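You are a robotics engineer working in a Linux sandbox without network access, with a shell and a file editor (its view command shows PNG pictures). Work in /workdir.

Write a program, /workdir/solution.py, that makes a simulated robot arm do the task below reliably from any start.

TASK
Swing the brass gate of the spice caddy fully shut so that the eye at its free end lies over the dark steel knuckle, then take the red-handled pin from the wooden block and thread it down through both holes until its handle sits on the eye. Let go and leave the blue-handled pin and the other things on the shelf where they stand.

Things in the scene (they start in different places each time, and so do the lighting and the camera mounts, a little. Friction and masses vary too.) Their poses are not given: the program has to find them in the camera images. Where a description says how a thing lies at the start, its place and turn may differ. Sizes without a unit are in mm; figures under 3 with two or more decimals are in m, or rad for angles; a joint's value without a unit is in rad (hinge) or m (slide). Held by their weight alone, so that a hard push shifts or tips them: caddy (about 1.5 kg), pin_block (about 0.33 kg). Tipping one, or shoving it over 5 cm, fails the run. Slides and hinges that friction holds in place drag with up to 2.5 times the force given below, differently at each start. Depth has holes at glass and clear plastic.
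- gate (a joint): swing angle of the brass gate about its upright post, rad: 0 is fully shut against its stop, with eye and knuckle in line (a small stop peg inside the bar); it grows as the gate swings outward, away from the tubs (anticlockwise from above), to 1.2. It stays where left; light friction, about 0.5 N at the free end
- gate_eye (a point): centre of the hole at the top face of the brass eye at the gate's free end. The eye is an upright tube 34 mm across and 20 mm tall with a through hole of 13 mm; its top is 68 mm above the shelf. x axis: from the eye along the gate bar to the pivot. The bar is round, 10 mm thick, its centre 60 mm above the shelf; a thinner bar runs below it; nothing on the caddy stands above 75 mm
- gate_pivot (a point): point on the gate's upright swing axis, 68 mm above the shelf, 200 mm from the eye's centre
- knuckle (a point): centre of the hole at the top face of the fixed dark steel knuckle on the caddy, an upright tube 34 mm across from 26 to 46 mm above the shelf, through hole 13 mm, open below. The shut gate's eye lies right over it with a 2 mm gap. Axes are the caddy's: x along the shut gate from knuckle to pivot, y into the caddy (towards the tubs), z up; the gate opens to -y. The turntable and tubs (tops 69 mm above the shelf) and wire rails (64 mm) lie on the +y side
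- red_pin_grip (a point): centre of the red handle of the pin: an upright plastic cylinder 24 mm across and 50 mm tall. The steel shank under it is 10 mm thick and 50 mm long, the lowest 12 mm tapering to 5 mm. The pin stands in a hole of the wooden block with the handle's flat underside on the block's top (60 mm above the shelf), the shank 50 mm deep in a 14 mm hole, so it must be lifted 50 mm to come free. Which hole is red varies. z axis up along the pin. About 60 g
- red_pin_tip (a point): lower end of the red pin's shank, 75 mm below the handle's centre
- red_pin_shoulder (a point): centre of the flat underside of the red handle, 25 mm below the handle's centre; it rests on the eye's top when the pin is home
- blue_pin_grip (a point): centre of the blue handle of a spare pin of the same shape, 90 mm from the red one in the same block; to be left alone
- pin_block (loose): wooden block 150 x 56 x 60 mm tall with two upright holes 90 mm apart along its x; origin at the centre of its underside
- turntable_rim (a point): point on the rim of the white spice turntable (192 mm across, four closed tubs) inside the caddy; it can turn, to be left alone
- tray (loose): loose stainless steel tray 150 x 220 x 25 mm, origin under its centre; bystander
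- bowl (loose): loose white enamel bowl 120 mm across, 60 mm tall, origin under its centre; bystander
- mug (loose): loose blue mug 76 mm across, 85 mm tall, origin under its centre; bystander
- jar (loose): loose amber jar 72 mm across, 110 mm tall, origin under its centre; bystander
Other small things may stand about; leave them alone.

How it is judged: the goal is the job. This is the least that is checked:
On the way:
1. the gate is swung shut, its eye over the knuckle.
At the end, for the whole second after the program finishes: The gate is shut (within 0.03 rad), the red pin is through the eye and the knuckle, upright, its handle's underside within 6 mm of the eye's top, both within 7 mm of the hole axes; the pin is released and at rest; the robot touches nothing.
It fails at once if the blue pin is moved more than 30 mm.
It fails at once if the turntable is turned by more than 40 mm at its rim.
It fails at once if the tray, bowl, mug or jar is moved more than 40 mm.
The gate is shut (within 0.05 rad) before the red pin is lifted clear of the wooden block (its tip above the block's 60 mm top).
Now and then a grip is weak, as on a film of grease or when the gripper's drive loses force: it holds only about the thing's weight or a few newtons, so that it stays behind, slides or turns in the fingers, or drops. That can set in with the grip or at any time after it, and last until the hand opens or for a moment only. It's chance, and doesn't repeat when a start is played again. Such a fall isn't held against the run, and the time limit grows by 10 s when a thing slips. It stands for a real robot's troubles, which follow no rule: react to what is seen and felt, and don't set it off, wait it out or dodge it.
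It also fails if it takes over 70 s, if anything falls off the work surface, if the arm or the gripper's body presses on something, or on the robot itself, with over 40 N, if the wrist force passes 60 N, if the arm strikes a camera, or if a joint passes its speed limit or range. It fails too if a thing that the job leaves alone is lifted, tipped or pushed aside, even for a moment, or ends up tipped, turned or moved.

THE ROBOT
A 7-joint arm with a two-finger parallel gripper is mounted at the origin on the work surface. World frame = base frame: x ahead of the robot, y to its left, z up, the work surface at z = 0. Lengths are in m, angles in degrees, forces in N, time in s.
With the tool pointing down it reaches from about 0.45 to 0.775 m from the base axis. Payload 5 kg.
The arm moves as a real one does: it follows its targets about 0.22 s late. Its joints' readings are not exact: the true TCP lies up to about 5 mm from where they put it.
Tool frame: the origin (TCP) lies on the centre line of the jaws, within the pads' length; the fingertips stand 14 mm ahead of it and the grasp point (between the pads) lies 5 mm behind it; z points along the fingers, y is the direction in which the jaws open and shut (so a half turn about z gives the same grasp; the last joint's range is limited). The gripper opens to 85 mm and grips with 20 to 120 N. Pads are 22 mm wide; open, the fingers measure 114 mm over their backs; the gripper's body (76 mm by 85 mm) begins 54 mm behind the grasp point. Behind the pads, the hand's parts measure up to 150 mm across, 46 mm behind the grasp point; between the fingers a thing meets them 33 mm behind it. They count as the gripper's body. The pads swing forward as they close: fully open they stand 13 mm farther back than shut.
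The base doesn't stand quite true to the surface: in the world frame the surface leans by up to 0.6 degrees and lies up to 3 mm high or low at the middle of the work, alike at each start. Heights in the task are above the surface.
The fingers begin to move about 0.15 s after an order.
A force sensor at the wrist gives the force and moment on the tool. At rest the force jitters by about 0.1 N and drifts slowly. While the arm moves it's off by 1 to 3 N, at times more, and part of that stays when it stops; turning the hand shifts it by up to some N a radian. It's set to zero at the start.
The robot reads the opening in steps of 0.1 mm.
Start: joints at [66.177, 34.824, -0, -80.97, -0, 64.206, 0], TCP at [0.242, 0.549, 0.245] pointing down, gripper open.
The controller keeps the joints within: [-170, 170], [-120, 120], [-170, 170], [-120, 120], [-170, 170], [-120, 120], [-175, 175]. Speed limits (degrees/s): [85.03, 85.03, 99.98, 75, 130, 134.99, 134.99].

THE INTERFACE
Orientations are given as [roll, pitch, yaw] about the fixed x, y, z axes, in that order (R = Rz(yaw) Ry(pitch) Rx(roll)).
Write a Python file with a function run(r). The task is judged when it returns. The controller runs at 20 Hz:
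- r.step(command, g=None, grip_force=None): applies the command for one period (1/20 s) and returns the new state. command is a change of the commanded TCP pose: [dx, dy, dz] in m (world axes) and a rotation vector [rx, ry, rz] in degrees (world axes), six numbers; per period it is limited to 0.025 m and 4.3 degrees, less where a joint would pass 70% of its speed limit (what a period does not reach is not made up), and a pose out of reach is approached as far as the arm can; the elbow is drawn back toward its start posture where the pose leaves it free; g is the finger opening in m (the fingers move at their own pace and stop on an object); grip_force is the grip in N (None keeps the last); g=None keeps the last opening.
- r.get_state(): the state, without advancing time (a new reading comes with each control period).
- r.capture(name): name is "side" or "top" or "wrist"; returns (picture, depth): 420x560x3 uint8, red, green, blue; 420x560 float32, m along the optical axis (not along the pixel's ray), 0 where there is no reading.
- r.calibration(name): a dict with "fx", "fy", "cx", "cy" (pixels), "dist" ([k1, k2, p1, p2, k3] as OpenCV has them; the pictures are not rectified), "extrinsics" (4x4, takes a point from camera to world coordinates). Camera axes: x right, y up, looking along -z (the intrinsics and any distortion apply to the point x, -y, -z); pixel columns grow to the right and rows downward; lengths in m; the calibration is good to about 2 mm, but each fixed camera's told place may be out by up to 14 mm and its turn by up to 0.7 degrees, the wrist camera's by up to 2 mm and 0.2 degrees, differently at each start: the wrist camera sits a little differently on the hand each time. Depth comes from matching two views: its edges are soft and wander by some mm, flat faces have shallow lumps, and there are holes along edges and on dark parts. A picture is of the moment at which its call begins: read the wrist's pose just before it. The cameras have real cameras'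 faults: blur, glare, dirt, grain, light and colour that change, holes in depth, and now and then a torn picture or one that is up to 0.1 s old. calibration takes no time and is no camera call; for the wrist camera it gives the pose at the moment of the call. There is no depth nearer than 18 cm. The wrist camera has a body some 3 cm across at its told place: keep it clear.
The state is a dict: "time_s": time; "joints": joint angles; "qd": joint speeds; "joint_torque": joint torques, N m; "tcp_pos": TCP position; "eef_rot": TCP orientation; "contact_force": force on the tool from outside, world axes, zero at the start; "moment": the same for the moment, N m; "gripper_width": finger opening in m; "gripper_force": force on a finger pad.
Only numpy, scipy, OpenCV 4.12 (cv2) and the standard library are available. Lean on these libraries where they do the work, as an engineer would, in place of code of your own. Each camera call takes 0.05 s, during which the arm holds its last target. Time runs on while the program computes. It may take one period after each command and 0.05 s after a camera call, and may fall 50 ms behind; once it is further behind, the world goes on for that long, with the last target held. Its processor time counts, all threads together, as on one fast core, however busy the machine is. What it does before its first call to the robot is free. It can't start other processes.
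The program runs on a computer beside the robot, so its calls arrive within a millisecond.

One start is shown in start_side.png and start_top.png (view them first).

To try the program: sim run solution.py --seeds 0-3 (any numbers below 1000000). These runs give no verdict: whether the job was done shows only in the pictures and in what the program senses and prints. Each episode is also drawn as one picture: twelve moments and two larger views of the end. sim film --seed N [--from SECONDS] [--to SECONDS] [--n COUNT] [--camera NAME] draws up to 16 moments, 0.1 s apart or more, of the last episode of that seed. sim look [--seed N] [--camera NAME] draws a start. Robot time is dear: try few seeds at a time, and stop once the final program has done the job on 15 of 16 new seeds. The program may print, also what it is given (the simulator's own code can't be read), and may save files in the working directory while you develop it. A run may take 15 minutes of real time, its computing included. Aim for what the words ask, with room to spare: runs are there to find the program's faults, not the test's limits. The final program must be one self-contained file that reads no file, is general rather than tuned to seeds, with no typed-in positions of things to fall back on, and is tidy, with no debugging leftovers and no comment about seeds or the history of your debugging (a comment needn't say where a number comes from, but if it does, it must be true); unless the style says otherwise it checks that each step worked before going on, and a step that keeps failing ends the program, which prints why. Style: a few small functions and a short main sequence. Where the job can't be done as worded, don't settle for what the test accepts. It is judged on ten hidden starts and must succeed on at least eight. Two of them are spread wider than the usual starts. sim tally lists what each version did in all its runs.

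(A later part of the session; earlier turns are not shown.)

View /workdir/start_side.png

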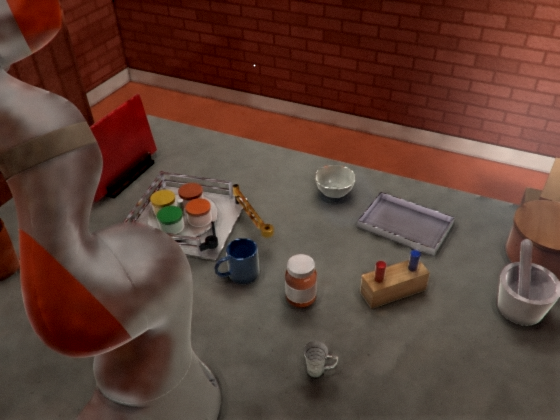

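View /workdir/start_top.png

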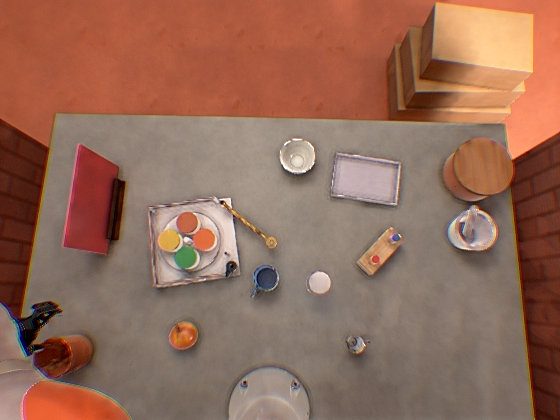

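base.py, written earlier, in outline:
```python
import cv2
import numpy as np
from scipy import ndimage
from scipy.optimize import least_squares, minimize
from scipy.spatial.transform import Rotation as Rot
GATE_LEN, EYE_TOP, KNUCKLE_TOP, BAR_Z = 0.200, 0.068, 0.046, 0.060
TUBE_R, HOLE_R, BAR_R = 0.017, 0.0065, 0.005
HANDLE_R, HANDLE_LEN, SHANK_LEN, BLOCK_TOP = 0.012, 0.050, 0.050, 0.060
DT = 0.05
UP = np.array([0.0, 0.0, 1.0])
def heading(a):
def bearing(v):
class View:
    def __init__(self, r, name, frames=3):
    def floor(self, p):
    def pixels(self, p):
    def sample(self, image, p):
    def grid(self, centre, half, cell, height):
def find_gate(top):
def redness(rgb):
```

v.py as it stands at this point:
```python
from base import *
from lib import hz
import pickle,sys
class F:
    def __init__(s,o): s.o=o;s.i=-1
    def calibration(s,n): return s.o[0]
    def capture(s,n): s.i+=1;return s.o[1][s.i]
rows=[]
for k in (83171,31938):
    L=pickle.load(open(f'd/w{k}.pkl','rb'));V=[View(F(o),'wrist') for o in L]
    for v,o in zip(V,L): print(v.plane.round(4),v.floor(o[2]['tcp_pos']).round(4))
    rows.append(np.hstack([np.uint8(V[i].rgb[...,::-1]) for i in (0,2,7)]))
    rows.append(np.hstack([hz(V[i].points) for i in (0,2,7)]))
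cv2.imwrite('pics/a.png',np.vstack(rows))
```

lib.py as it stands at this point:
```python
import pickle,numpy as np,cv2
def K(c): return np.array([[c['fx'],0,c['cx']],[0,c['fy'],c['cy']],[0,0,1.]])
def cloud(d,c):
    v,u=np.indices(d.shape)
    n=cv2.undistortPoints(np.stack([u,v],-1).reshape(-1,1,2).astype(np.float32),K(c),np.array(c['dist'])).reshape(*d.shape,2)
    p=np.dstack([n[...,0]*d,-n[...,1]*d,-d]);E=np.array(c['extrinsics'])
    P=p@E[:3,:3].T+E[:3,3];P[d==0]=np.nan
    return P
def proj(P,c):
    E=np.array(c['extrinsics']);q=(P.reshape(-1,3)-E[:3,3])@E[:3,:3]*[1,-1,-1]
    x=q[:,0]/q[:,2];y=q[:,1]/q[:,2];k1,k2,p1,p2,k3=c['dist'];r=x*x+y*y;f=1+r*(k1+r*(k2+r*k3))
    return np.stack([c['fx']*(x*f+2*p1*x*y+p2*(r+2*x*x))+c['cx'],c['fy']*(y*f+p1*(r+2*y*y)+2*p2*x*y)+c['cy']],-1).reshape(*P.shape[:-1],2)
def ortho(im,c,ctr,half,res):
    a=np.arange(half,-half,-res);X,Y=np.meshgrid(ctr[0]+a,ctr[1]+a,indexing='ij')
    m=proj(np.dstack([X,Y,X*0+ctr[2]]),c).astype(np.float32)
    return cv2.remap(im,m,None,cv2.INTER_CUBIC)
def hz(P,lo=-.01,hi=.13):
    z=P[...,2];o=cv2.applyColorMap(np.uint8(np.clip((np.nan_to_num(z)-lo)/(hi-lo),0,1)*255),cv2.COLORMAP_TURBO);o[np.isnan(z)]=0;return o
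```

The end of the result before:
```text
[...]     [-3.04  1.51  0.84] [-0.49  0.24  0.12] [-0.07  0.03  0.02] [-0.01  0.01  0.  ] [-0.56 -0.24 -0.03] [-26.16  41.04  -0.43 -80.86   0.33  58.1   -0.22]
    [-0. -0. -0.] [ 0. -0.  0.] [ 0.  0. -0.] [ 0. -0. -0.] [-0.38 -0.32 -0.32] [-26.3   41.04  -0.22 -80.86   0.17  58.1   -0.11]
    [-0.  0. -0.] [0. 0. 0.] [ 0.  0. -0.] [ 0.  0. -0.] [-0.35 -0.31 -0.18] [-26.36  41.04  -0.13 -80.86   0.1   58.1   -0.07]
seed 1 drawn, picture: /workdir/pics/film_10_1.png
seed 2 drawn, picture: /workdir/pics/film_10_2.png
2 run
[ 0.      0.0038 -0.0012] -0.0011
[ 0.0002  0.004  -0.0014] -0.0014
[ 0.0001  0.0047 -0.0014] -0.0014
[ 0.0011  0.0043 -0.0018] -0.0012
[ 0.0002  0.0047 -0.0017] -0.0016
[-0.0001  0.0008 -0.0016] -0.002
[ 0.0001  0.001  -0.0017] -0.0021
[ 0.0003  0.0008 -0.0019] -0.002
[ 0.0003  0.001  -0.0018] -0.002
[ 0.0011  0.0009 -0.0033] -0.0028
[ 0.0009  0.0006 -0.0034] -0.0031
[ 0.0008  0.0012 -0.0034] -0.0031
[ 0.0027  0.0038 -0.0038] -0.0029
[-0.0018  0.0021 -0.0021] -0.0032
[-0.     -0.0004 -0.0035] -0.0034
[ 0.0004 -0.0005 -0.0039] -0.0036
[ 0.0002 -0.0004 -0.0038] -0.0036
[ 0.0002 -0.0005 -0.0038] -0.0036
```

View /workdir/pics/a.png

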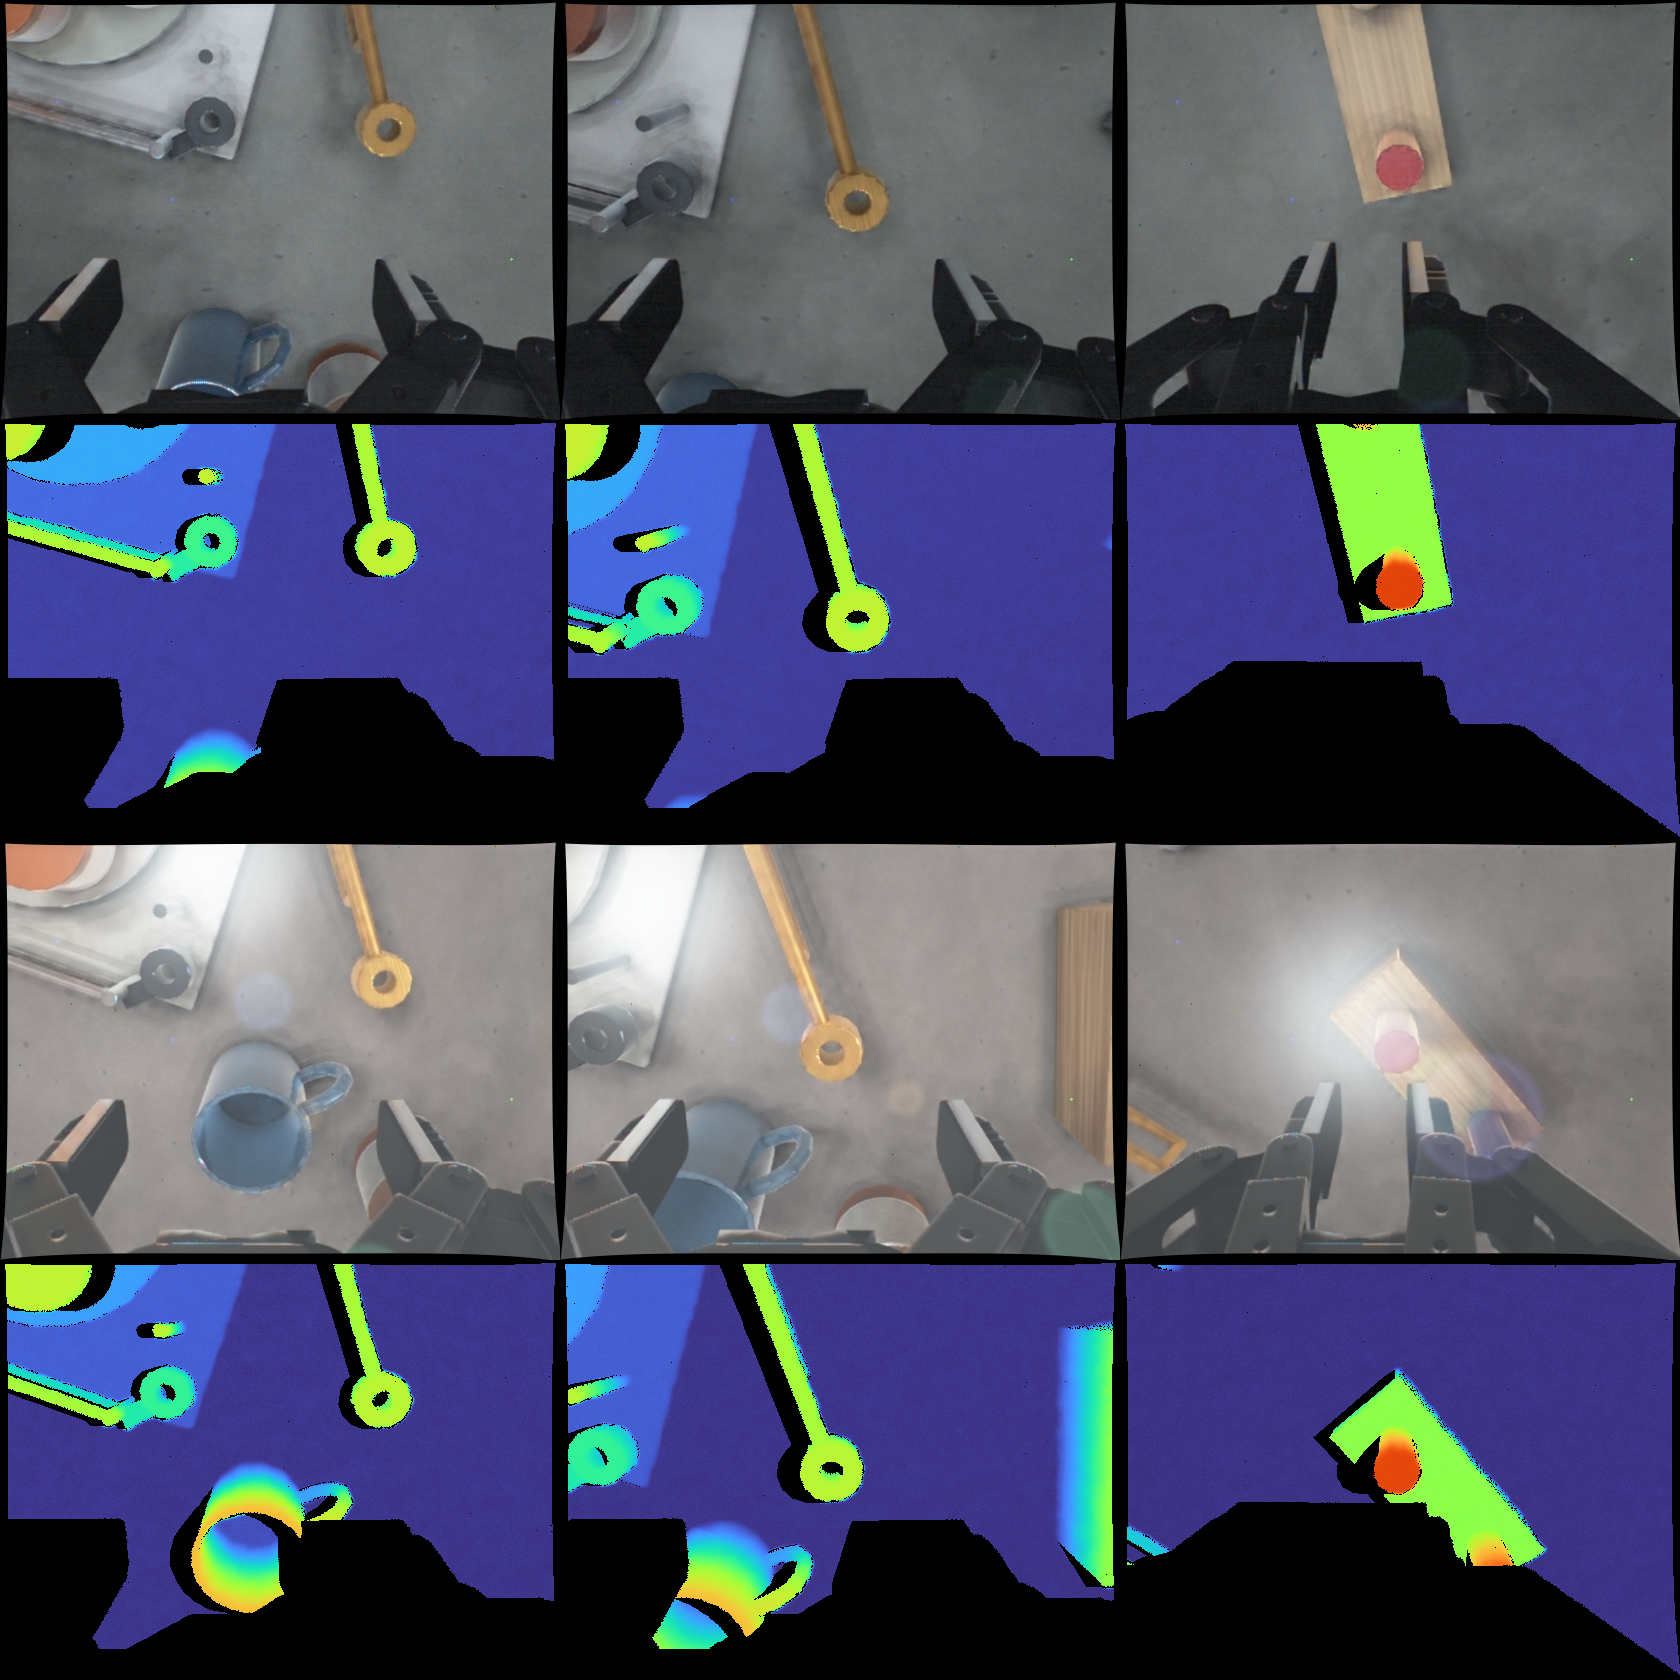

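```bash
cd /workdir; cat >> base.py <<'E'

def find_face(view, guess, height, radii, reach=0.04):
    cell = 0.0005
    grid = view.grid(guess, reach + 0.025, cell, height)
    y, x = np.mgrid[-46:47, -46:47] * cell
    rho = np.hypot(x, y) + 1e-9
    face = sum(rho < radius for radius in radii) == 1
    around = ~face & (rho < radii[0] + 0.005)
    level = view.sample(np.float32(np.abs(view.height - height) < 0.004), grid)
    fit = cv2.filter2D(level, -1, face / face.sum() - around / around.sum())
    fit[np.linalg.norm((grid - guess)[..., :2], axis=2) > reach] = -1
    rough = grid[np.unravel_index(fit.argmax(), fit.shape)]
    image = cv2.GaussianBlur(view.sample(view.rgb, grid), None, 1.0)
    gy, gx = np.gradient(image, axis=(0, 1))
    xx, yy, xy = (gx * gx).sum(2), (gy * gy).sum(2), (gx * gy).sum(2)
    norm = xx + yy + 4 * np.median(xx + yy) + 2
    rim = sum(np.exp(-0.5 * ((rho - radius) / cell) ** 2) for radius in radii)
    rim /= rim.sum() * rho ** 2
    edge = cv2.filter2D((xx - yy) / norm, -1, rim * (x * x - y * y)) + cv2.filter2D(2 * xy / norm, -1, rim * 2 * x * y)
    g0=grid[np.unravel_index(edge.argmax(), fit.shape)]
    edge[np.linalg.norm(grid - rough, axis=2) > 0.003] = -1
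    return rough, fit.max(), grid[np.unravel_index(edge.argmax(), fit.shape)], edge.max(),g0, np.nanmedian(view.sample(view.height,grid)[(np.linalg.norm(grid - rough, axis=2)<radii[0]-.002)])
E
cat > v.py <<'E'
from base import *
import pickle,sys,time
np.set_printoptions(precision=1,suppress=True)
class F:
    def __init__(s,o): s.o=o;s.i=-1
    def calibration(s,n): return s.o[0]
    def capture(s,n): s.i+=1;return s.o[1][s.i]
T=[]
for k,e,kn,p in ((83171,[.582,-.015,0],[.52,.079,0],[.485,-.412,0]),(31938,[.489,-.105,0],[.47,.03,0],[.551,-.274,0])):
    L=pickle.load(open(f'd/w{k}.pkl','rb'));V=[View(F(o),'wrist') for o in L]
    for g,h,ra,I in ((e,.068,(.017,.0065),range(5)),(kn,.046,(.017,.0065),range(3)),(p,.11,(.012,),range(5,9))):
        for i in I:
            t=time.process_time();o=find_face(V[i],np.array(g),h,ra);print(i,*[np.round(q*1e3,1) for q in o],round(time.process_time()-t,3))
            im=np.uint8(V[i].sample(V[i].rgb,V[i].grid(o[2],.025,.0002,h))[...,::-1]).copy()
            for q in ra: 
              for a in range(0,360,30): cv2.ellipse(im,(125,125),(round(q/.0002),)*2,0,a,a+8,(0,255,0))
            T.append(im)
cv2.imwrite('pics/a.png',np.vstack([np.hstack(T[i:i+6]) for i in range(0,24,6)]))
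E
python3 v.py
```

View /workdir/pics/a.png

```text
0 [592.  -29.5  66.7] 842.7 [592.  -30.5  66.7] 784.3 [592.  -30.5  66.7] 67.7 0.027
1 [592.5 -30.5  66.6] 849.5 [592.  -31.   66.6] 745.6 [592.  -31.   66.6] 67.7 0.029
2 [593.  -30.   66.6] 871.6 [592.5 -30.5  66.5] 725.0 [592.5 -30.5  66.5] 67.7 0.027
3 [590.  -33.5  66.7] 870.8 [590.5 -34.5  66.7] 717.6 [590.5 -34.5  66.7] 67.7 0.027
4 [596.  -33.5  66.3] 870.0 [595.5 -33.5  66.3] 730.2 [595.5 -33.5  66.3] 67.7 0.026
0 [535.5  63.   45. ] 833.1 [536.   62.5  45. ] 683.1 [536.   62.5  45. ] 45.8 0.026
1 [536.5  61.5  44.9] 855.2 [536.   62.   44.9] 548.9 [536.   62.   44.9] 45.7 0.025
2 [537.  62.  45.] 869.1 [536.  62.  45.] 432.2 [536.  62.  45.] 45.6 0.026
5 [ 496. -433.  108.] 873.3 [ 495.5 -433.5  108. ] 715.2 [ 495.5 -433.5  108. ] 109.6 0.027
6 [ 497.  -433.5  107.9] 907.1 [ 496.  -434.   107.9] 752.3 [ 496.  -434.   107.9] 109.6 0.028
7 [ 497.  -433.5  107.9] 889.6 [ 496.  -434.   107.9] 756.5 [ 496.  -434.   107.9] 109.7 0.027
8 [ 496.5 -434.   107.9] 899.2 [ 496.  -434.   107.9] 743.6 [ 496.  -434.   107.9] 109.7 0.026
0 [ 481.  -109.5   65.2] 847.7 [ 480.5 -111.    65.2] 812.2 [ 480.5 -111.    65.2] 67.9 0.026
1 [ 481. -111.   65.] 869.5 [ 480.5 -111.    65. ] 771.6 [ 480.5 -111.    65. ] 68.0 0.025
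2 [ 481.5 -110.5   64.9] 880.1 [ 481.  -111.    64.9] 736.0 [ 481.  -111.    64.9] 68.0 0.024
3 [ 480.  -111.    65.1] 895.6 [ 480.  -112.    65.1] 780.5 [ 480.  -112.    65.1] 68.0 0.024
4 [ 481.5 -112.    64.8] 860.4 [ 481.  -112.    64.8] 699.9 [ 481.  -112.    64.8] 68.0 0.024
0 [467.   25.   43.3] 864.2 [467.   25.   43.3] 552.8 [467.   25.   43.3] 45.8 0.024
1 [467.   23.5  43. ] 766.2 [467.  25.  43.] 398.8 [467.  25.  43.] 45.8 0.025
2 [467.5  24.5  43. ] 853.2 [467.  25.  43.] 551.6 [467.  25.  43.] 45.7 0.026
5 [ 547.  -280.5  106.6] 918.1 [ 547.  -280.5  106.6] 605.2 [ 547.  -280.5  106.6] 110.0 0.026
6 [ 547.  -280.5  106.4] 931.6 [ 547.  -280.5  106.4] 502.1 [ 547.  -280.5  106.4] 110.0 0.025
7 [ 547.  -281.   106.4] 925.3 [ 546.5 -281.   106.4] 493.9 [ 546.5 -281.   106.4] 110.0 0.026
8 [ 547.5 -280.5  106.4] 936.2 [ 546.5 -281.   106.4] 443.1 [ 546.5 -281.   106.4] 110.0 0.026
```

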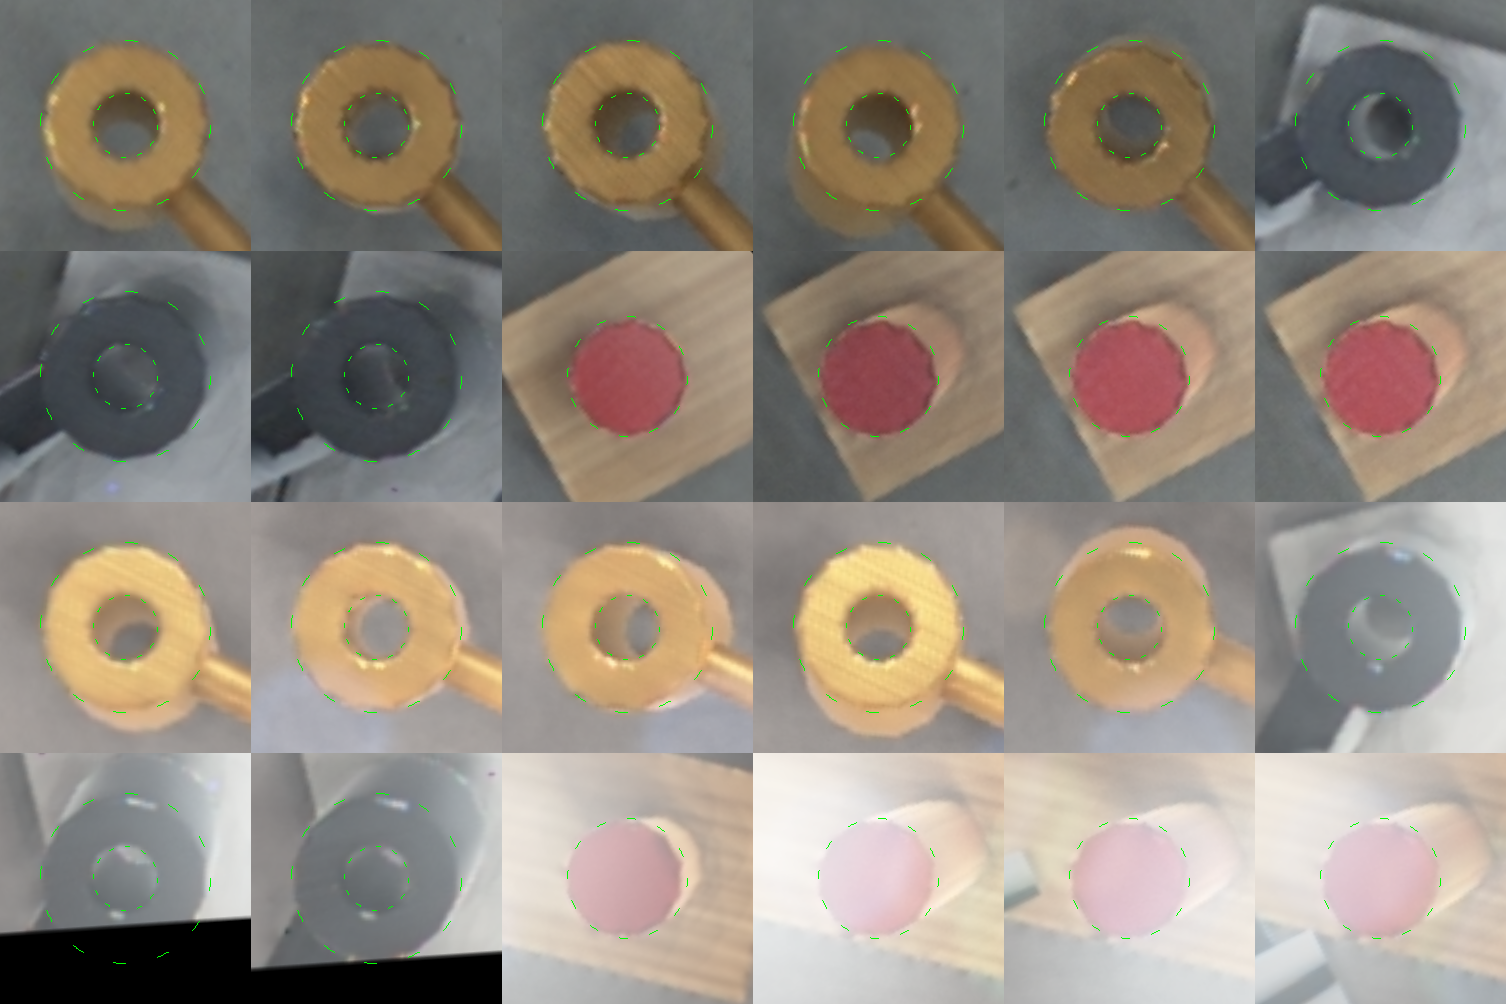

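```bash
cd /workdir; cat > t.py <<'E'
import pickle
def run(r):
    np.set_printoptions(precision=1,suppress=True,linewidth=150)
    top=View(r,'top',5); eye,piv,kn,*_=find_gate(top); pin=find_pin(top)[0]
    key=int(abs(np.array(r.calibration('top')['extrinsics'])[0,3])*1e7)%100000
    a=Arm(r); L=[]
    def snap():
        a.wait(.6);print('snap',a.state['time_s'],a.force,a.state['gripper_width'],a.state['gripper_force'])
        L.append((r.calibration('wrist'),[r.capture('wrist') for _ in range(3)],a.state))
    def look(g,yaw,h,ra):
        c=g-.04*heading(yaw);c[2]=h+.1;a.move(c,down(yaw));a.wait(.7)
        o=find_face(View(r,'wrist'),g,h,ra);print('look',o[2]*1e3,o[1],o[3]);return o[2]
    ring=(TUBE_R,HOLE_R)
    a.move(a.pos+[0.04,0,0.05])
    yaw=bearing(piv-kn)+np.pi/2
    a.move(np.r_[kn[:2],.27],down(yaw))
    kn=look(kn,yaw,KNUCKLE_TOP,ring);eye=look(eye,yaw,EYE_TOP,ring)
    ch=(eye-kn)[:2];sw=2*np.arcsin(np.linalg.norm(ch)/2/GATE_LEN)
    shut=bearing(ch)-np.pi/2-sw/2;piv=kn-GATE_LEN*heading(shut);piv[2]=kn[2]-KNUCKLE_TOP+.062
    def pose(ang,gap): return piv+.14*heading(ang)+(.016+gap)*heading(ang+np.pi/2),down(ang-np.pi/2)
    p,R=pose(shut+sw,.012);a.wait(.05,g=0,grip_force=30);a.move(p+.08*UP,R);a.move(p,speed=.1)
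    a.wait(.4);f0=a.force
    n=int(sw*.14/.05/DT)+10
    for i,s in enumerate((1-np.cos(np.linspace(0,np.pi,n)))/2):
        a.step(*pose(shut+sw*(1-s),.012-.005*s))
        if i%4==0: print(a.rot.inv().apply(a.force-f0),end='')
    a.wait(.3);d=heading(shut-np.pi/2);p0=pose(shut,0)[0];print()
    for i in range(60):
        a.step(a.target+.00025*d);f=-(a.force-f0)@d;print('%.1f:%.1f'%((a.pos-p0)@d*1e3,f),end=' ')
        if f>4:break
    a.step(a.pos-.001*d)
    for i in range(5): a.wait(.05);print('%.1f'%(-(a.force-f0)@d),end=' ')
    a.move(a.target-.01*d);a.move(a.target+.07*UP)
    e1=look(kn,yaw,EYE_TOP,ring);y2=yaw-np.pi/2;e2=look(kn,y2,EYE_TOP,ring)
    b=np.r_[np.linalg.solve((down(yaw).as_matrix()-down(y2).as_matrix())[:2,:2],(e1-e2)[:2]),0];print('bias',b*1e3)
    e2=e2-down(y2).apply(b)
    pin=look(pin,y2,.11,(HANDLE_R,))-down(y2).apply(b)
    a.wait(.05,g=.05);a.move(pin+.04*UP);a.wait(.3);a.move(pin-.025*UP,speed=.08);snap();a.wait(.4,g=0,grip_force=40);snap()
    a.move(a.target+.03*UP,speed=.08);snap();a.move(a.target+.09*UP,speed=.1);snap()
    a.move(e2+.137*UP-.03*heading(y2));snap();a.move(e2+.085*UP,speed=.1);snap();f0=a.force
    for i in range(200):
        z=a.target[2]-e2[2]-.025
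        a.step(a.target-(.001 if z>.004 else .0003)*UP);f=a.force-f0
        if i%3==0 or z<.002:print('%.1f'%((a.pos[2]-e2[2]-.025)*1e3),f,end=' ')
        if f[2]>4 or z<-.003:break
    a.step(a.pos);snap();a.wait(.6,g=.05);a.move(a.target+.1*UP);snap()
    pickle.dump(L,open(f'/workdir/d/h{key}.pkl','wb'))
E
cat base.py arm.py t.py > p.py; sim run p.py --seeds 0-2
cat > v.py <<'E'
import pickle,cv2,numpy as np
rows=[]
for k in (89594,83171,31938):
    L=pickle.load(open(f'd/h{k}.pkl','rb'))
    rows.append(np.hstack([L[i][1][0][0][:,110:410,::-1] for i in (1,3,4,5,6,7)]))
cv2.imwrite('pics/a.png',np.vstack(rows))
E
python3 v.py
```

View /workdir/pics/a.png

```text
seed 0: ran (39.77 s, 1.27 s of it while the program computed)
  peaks (forces smoothed over 0.04 s; joint_speed as a share of its limit): {'wrist_N': 28.93, 'joint_speed': 0.69}
  printed:
    look [452.2  71.   48. ] 0.7835998 0.6272316
    look [468.5 -86.5  66.9] 0.8717543 0.72555035
    [-0.1 -0.4 -0. ][ 0.  -0.1 -0.2][-0.6  0.3 -0.4][-0.4  0.1 -0.2][-0.9 -0.3  0.6][-1.  -0.8 -0. ][-0.9 -1.3 -0.7][-1.9 -0.7 -0.6][-1.8 -1.  -0.7][-1.2 -0.4 -0.6][-0.4 -0.6 -0.4][-1.3  0.  -0.1][-0.9 -0.7 -0.9][-0.6 -0.2 -0.7]
    -7.2:0.4 -7.1:0.6 -7.1:0.5 -6.9:0.5 -6.7:0.5 -6.5:0.3 -6.3:0.4 -6.1:0.4 -5.9:0.3 -5.6:0.5 -5.4:0.5 -5.1:0.0 -4.9:0.5 -4.6:0.6 -4.4:0.6 -4.1:0.7 -3.9:0.6 -3.6:0.4 -3.4:0.6 -3.1:0.6 -2.9:0.6 -2.6:0.7 -2.4:0.7 -2.1:0.8 -1.9:0.6 -1.6:0.5 -1.4:0.7 -1.1:0.5 -0.9:0.8 -0.6:0.8 -0.4:0.7 -0.1:0.7 0.1:0.8 0.3:3.7 0.4:4.0 0.6:3.8 0.9:3.6 1.1:3.7 1.4:3.7 1.6:3.8 1.9:3.9 2.1:3.9 2.4:4.0 2.6:4.0 2.9:4.1 3.3 -0.1 -0.5 -0.6 -0.5 look [453.2  74.   68.4] 0.8591541 0.5602678
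    look [454.2  74.   67.5] 0.86089236 0.5833053
    bias [ 0.3 -0.6  0. ]
    look [ 656.5 -198.5  108.3] 0.8853011 0.7926582
    snap 24.3667 [ 1.1 -1.1 -0.1] 0.049973000000000004 0.0
    snap 25.5167 [ 0.8 -0.9  2.5] 0.023111 39.02986407279968
    snap 26.7167 [ 0.7 -1.3 -0.9] 0.023111 39.14704084396362
    snap 28.3667 [ 0.7 -1.1 -0.8] 0.023111 39.149048924446106
    snap 30.6167 [ 1.1 -1.1 -0.6] 0.023111 39.15386080741882
    snap 32.0167 [ 1.  -1.1 -0.5] 0.023111 39.153730273246765
    60.0 [ 0.1  0.  -0.1] 59.2 [-0.3  0.1  0.1] 56.9 [-0.2  0.  -0.4] 54.1 [-0.  -0.4 -0.2] 51.1 [-0.3 -0.1  0.2] 48.2 [-0.3 -0.2 -0. ] 45.2 [0.1 0.4 0.1] 42.2 [ 0.4  0.1 -0.1] 39.2 [-0.1  0.1 -0. ] 36.2 [-0.4  1.  -0. ] 33.2 [-0.4  1.1 -0.1] 30.2 [-0.6  0.9  0.3] 27.2 [-0.9  1.   0.5] 24.2 [-0.8  0.9 -0.1] 21.2 [-0.5  0.9 -0.4] 18.2 [-0.5  0.9 -0.1] 15.2 [-0.7  1.9  0.3] 12.2 [-0.6  2.8  0.4] 9.2 [-0.7  2.9  0.3] 6.2 [-0.6  2.7 -0.1] 4.2 [-0.9  2.7  0.1] 3.0 [-0.6  2.8  0.5] 2.6 [-0.9  2.6  0.2] 2.3 [-1.1  2.5  0.4] 2.0 [-0.8  2.7  0.4] 1.7 [-0.8  2.5  0.4] 1.4 [-0.9  2.7  0.4] 1.1 [-0.8  2.7  0.5] 0.7 [-1.   2.8  0.3] 0.4 [-0.9  2.6  0.4] 0.1 [-1.6  2.5  3. ] -0.1 [-4.1  2.5 16.5] snap 36.5167 [-1.7  2.6  7.7] 0.023111 40.22196650505066
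    snap 38.3167 [ 1.2 -1.2 -0.1] 0.049973000000000004 0.0
seed 1: ran (38.94 s, 1.39 s of it while the program computed)
  peaks (forces smoothed over 0.04 s; joint_speed as a share of its limit): {'wrist_N': 18.05, 'joint_speed': 0.53}
  printed:
    look [533.3  62.1  46.8] 0.83157295 0.58270836
    look [590.  -34.   66.6] 0.87961775 0.7327694
    [-0.  -0.1 -0.3][-0.2 -0.  -0.1][-0.5  0.4 -0.4][-0.2 -0.   0. ][-2.3 -0.4 -0.6][-2.3 -0.2 -0.7][-2.3 -0.9 -0.7][-2.4 -1.2 -1.2][-2.1 -1.3 -1.7][-2.6 -0.6 -0.7][-1.5 -0.7 -1.8]
    -7.3:2.1 -7.2:2.3 -7.1:2.1 -7.0:2.3 -6.8:2.3 -6.6:2.2 -6.4:2.5 -6.2:2.4 -5.9:2.4 -5.7:2.4 -5.4:2.6 -5.2:2.5 -4.9:2.2 -4.7:2.4 -4.4:2.5 -4.2:2.5 -3.9:2.6 -3.7:2.7 -3.4:2.5 -3.2:2.6 -2.9:2.4 -2.7:2.4 -2.4:2.4 -2.2:2.4 -1.9:2.5 -1.7:2.4 -1.4:2.3 -1.2:2.3 -1.0:4.8 4.2 1.6 0.4 0.3 0.4 look [533.8  61.6  67.5] 0.8520912 0.61258185
    look [536.3  63.1  67. ] 0.85841566 0.648309
    bias [ 1.  -1.8  0. ]
    look [ 493.5 -432.   108. ] 0.86639726 0.77663314
    snap 23.1417 [-0.5  0.3  0.4] 0.049973000000000004 0.0
    snap 24.2917 [-0.8  0.3  3.5] 0.023111 39.04406726360321
    snap 25.4917 [-0.5  0.1 -0.8] 0.023111 39.151960015296936
    snap 27.1417 [-0.6 -0.  -0.9] 0.023111 39.154091477394104
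    snap 29.8417 [-0.6 -0.3 -0.7] 0.023111 39.15520370006561
    snap 31.2417 [-0.6 -0.1 -0.6] 0.023111 39.15420949459076
    60.0 [ 0.1 -0.1 -0.1] 59.2 [-0.1  0.2  0.1] 56.9 [-0.2 -0.1  0.2] 54.1 [ 0.   0.4 -0.2] 51.1 [0.2 0.1 0.1] 48.1 [-0.1  0.   0. ] 45.1 [-0.1  0.3  0.1] 42.1 [-0.3  0.5  0. ] 39.1 [ 0.2  0.1 -0.1] 36.1 [-0.2  0.3  0.1] 33.1 [0.2 0.4 0.4] 30.1 [-0.3 -0.2 -0.1] 27.1 [-0.1 -0.   0.5] 24.1 [ 0.1 -0.1 -0.3] 21.1 [-0.4  0.6  0.2] 18.1 [0.2 0.4 0.1] 15.1 [-0.   0.5  0.1] 12.2 [ 0.4 -0.4  0.2] 9.1 [ 0.2  0.  -0.1] 6.2 [-0.1 -0.1  0. ] 4.2 [-0.1  0.1  0.2] 2.9 [-0.  -0.   0.2] 2.6 [0.1 0.1 0.4] 2.3 [-0.1  0.1  0.2] 2.0 [-0.1  0.1 -0. ] 1.6 [-0.  -0.   0.1] 1.3 [ 0.1 -0.2  0. ] 1.0 [ 0.1 -0.1 -0. ] 0.7 [ 0.1 -0.1  0.2] 0.4 [ 0.1 -0.2  0.2] 0.2 [-1.8 -0.4  9.9] snap 35.6917 [-0.6  0.   3.3] 0.023111 39.48678731918335
    snap 37.4917 [-0.4  0.1 -0.1] 0.049973000000000004 0.0
seed 2: ran (38.33 s, 0.92 s of it while the program computed)
  peaks (forces smoothed over 0.04 s; joint_speed as a share of its limit): {'wrist_N': 25.68, 'joint_speed': 0.52}
  printed:
    look [466.8  26.2  46.4] 0.77056897 0.5299479
    look [ 480.  -112.    64.9] 0.88027245 0.55147886
    [ 0.1  0.  -0.1][ 0.   0.  -0.3][-0.6 -0.   0. ][ 0.1  0.4 -0.8][-2.2 -0.  -0.3][-2.  -1.3 -0.3][-2.5 -1.6 -1. ][-1.6 -1.6 -1.1][-2.4 -1.6 -1.2][-1.8 -1.2 -1.2][-1.5 -1.3 -1.1][-1.9 -1.  -1.6][-1.3 -1.4 -1.5]
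    -7.2:1.9 -7.2:1.9 -7.1:1.8 -7.0:1.9 -6.8:2.0 -6.6:1.7 -6.4:2.0 -6.1:1.9 -5.9:1.7 -5.7:1.8 -5.4:1.9 -5.2:1.9 -4.9:1.8 -4.7:1.7 -4.4:1.8 -4.2:2.0 -3.9:1.8 -3.7:1.6 -3.4:1.7 -3.2:1.9 -2.9:1.9 -2.7:1.8 -2.4:2.1 -2.2:2.0 -1.9:2.1 -1.7:2.0 -1.4:1.9 -1.2:1.9 -0.9:1.8 -0.7:1.8 -0.4:1.7 -0.2:1.8 0.1:3.8 0.2:5.2 3.9 0.7 0.2 0.3 0.5 look [466.8  26.2  66.2] 0.87339616 0.67152286
    look [466.8  26.2  65.5] 0.86613727 0.59634125
    bias [0. 0. 0.]
    look [ 546.5 -281.   106.4] 0.9141603 0.5911382
    snap 23.075 [-0.3 -0.2  0.3] 0.049973000000000004 0.0
    snap 24.225 [-0.8  0.1  4. ] 0.023111 38.99142622947693
    snap 25.425 [-0.4 -0.3 -1.1] 0.023111 39.15328323841095
    snap 27.075 [-0.5 -0.5 -0.7] 0.023111 39.15566861629486
    snap 29.175 [-0.4 -0.4 -0.7] 0.023111 39.162331223487854
    snap 30.575 [-0.4 -0.3 -0.6] 0.023111 39.16183412075043
    60.0 [-0.2  0.1  0. ] 59.2 [-0.1 -0.2  0.1] 56.9 [ 0.2  0.  -0.3] 54.1 [ 0.2 -0.3 -0.3] 51.1 [0.2 0.  0.1] 48.1 [ 0.2  0.4 -0.3] 45.1 [-0.   0.1  0.4] 42.2 [ 0.2  0.1 -0.2] 39.2 [-0.   0.  -0.6] 36.2 [-0.2 -0.1 -0.4] 33.2 [ 0.1  0.3 -0.1] 30.2 [-0.1 -0.1 -0.2] 27.2 [-0.3 -0.   0.1] 24.2 [-0.2  0.2  0.1] 21.2 [-0.3  0.1 -0.2] 18.2 [-0.2  0.1  0. ] 15.2 [-0.2 -0.1 -0.2] 12.2 [-0.   0.2 -0.3] 9.2 [-0.   0.1 -0.1] 6.2 [-0.1 -0.  -0.3] 4.2 [-0.  -0.1  0.3] 2.9 [-0.2 -0.  -0.3] 2.6 [ 0.3 -0.5 -0.2] 2.3 [ 0.2 -0.2 -0.1] 2.0 [ 0.3 -0.1 -0. ] 1.6 [0.2 0.  0. ] 1.3 [ 0.2 -0.1 -0.3] 1.0 [ 0.1  0.  -0.3] 0.7 [ 0.3 -0.  -0.4] 0.4 [ 0.2  0.1 -0.2] 0.1 [-0.  -0.   0.5] -0.1 [-2.3 -0.5 13.6] snap 35.075 [-0.9 -0.5  5.7] 0.023111 39.9690967798233
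    snap 36.875 [-0.1 -0.4 -0.2] 0.049973000000000004 0.0
seed 0 drawn, picture: /workdir/pics/film_13_0.png
seed 1 drawn, picture: /workdir/pics/film_13_1.png
seed 2 drawn, picture: /workdir/pics/film_13_2.png
3 run
```

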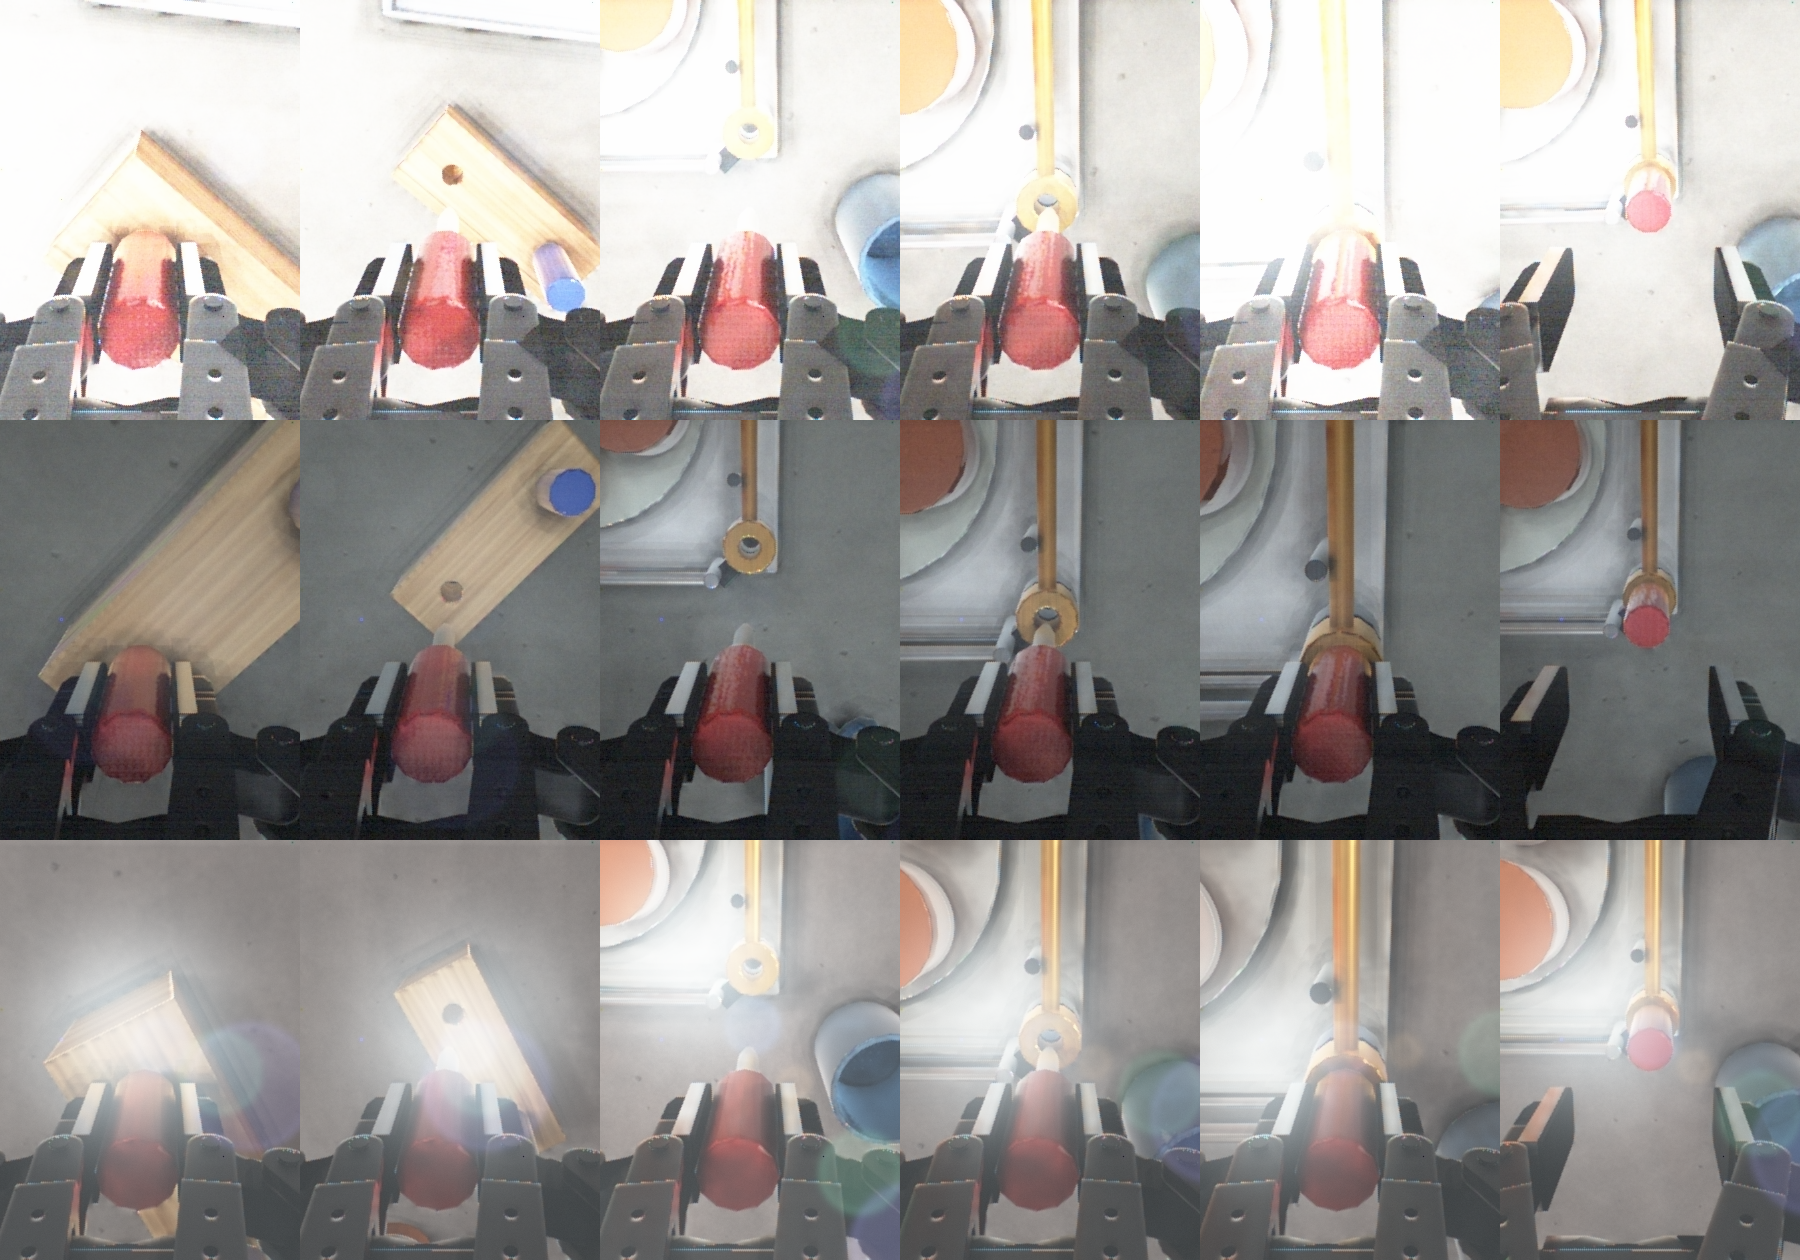

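```bash
cd /workdir; cat > v.py <<'E'
from base import *
from lib import hz
import pickle
np.set_printoptions(precision=1,suppress=True)
class F:
    def __init__(s,o): s.o=o;s.i=-1
    def calibration(s,n): return s.o[0]
    def capture(s,n): s.i+=1;return s.o[1][s.i]
rows=[]
for k in (89594,83171,31938):
    L=pickle.load(open(f'd/h{k}.pkl','rb'));T=[]
    for i in (2,3,4,5):
        v=View(F(L[i]),'wrist');s=L[i][2]
        P=(v.points-s['tcp_pos'])@Rot.from_euler('xyz',s['eef_rot'],degrees=True).as_matrix()
        T.append(cv2.resize(hz(P,.03,.1)[180:260,215:295],None,fx=5,fy=5,interpolation=0))
        q=P[(abs(P[...,0])<.02)&(abs(P[...,1])<.012)&(P[...,2]<.08)]*1e3
        if i>2:
          print(k,i,len(q),q[:,2].min(),q[:,2].max(),[np.median(q[(q[:,2]>z)&(q[:,2]<z+5)],axis=0) for z in (52,57,62,67,71)])
    rows.append(np.hstack(T))
cv2.imwrite('pics/a.png',np.vstack(rows))
E
python3 v.py
```

View /workdir/pics/a.png

View /workdir/pics/film_13_0.png

```text
89594 3 360 41.59989784874713 79.73133525267805 [array([ 2.6, -0.8, 54.5]), array([ 2.6, -0.3, 59.6]), array([ 2.5, -0.4, 64.3]), array([ 0.8,  0.2, 70.4]), array([ 0.3,  0.3, 73.8])]
89594 4 346 40.345384775484675 77.92729338910955 [array([ 2.6, -0.6, 54.8]), array([ 2.4, -0.7, 59.9]), array([ 2.3, -0.8, 63.8]), array([ 1.7, -1.2, 69. ]), array([-1.3,  1.3, 73.7])]
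89594 5 378 41.25058386891059 79.93716861616035 [array([ 2.5, -0.5, 54.3]), array([ 2.5, -0.6, 59. ]), array([ 2.5, -0.3, 63.6]), array([ 1.3, -0.6, 69.8]), array([-4.2,  3.8, 73.8])]
83171 3 330 41.23095757134054 79.8282930154527 [array([ 5. , -1.8, 54.3]), array([ 5.2, -3.4, 59.3]), array([ 5.2, -1.5, 63.4]), array([ 1.8, -0.3, 69.8]), array([ 2.4, -0.6, 72.5])]
83171 4 327 41.20055803413286 79.14730141281183 [array([ 4.9, -2.1, 54.6]), array([ 5.1, -2.6, 59.3]), array([ 5.1, -2.2, 63.5]), array([ 3.1, -1.3, 68.9]), array([-0.1,  0.1, 73.8])]
83171 5 363 41.41867121334348 79.7880938352231 [array([ 4.8, -1.9, 54.4]), array([ 4.8, -2.5, 59.4]), array([ 4.9, -1.8, 64.4]), array([ 4.3, -1.9, 68.6]), array([-0.7,  0.8, 73.8])]
31938 3 363 40.56444342640991 78.78245206029186 [array([ 3.3, -0.6, 54.4]), array([ 3.3, -1. , 59.4]), array([ 3. ,  0.1, 64. ]), array([ 2.2, -1. , 68.8]), array([ 0.1,  1.1, 72.7])]
31938 4 363 40.35798892661263 79.93912788412818 [array([ 3.3, -0.9, 54.6]), array([ 3.3, -1.1, 59.3]), array([ 3.5,  0.1, 63.1]), array([ 2.5, -0.8, 69.4]), array([-1.9,  2. , 74.6])]
31938 5 391 40.85942071737704 79.928156980754 [array([ 3.2, -0.9, 54.8]), array([ 3.2, -0.7, 59.2]), array([ 3.2,  0.1, 63.8]), array([ 2.1,  0.5, 68.6]), array([-1. ,  2.6, 73.3])]
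```

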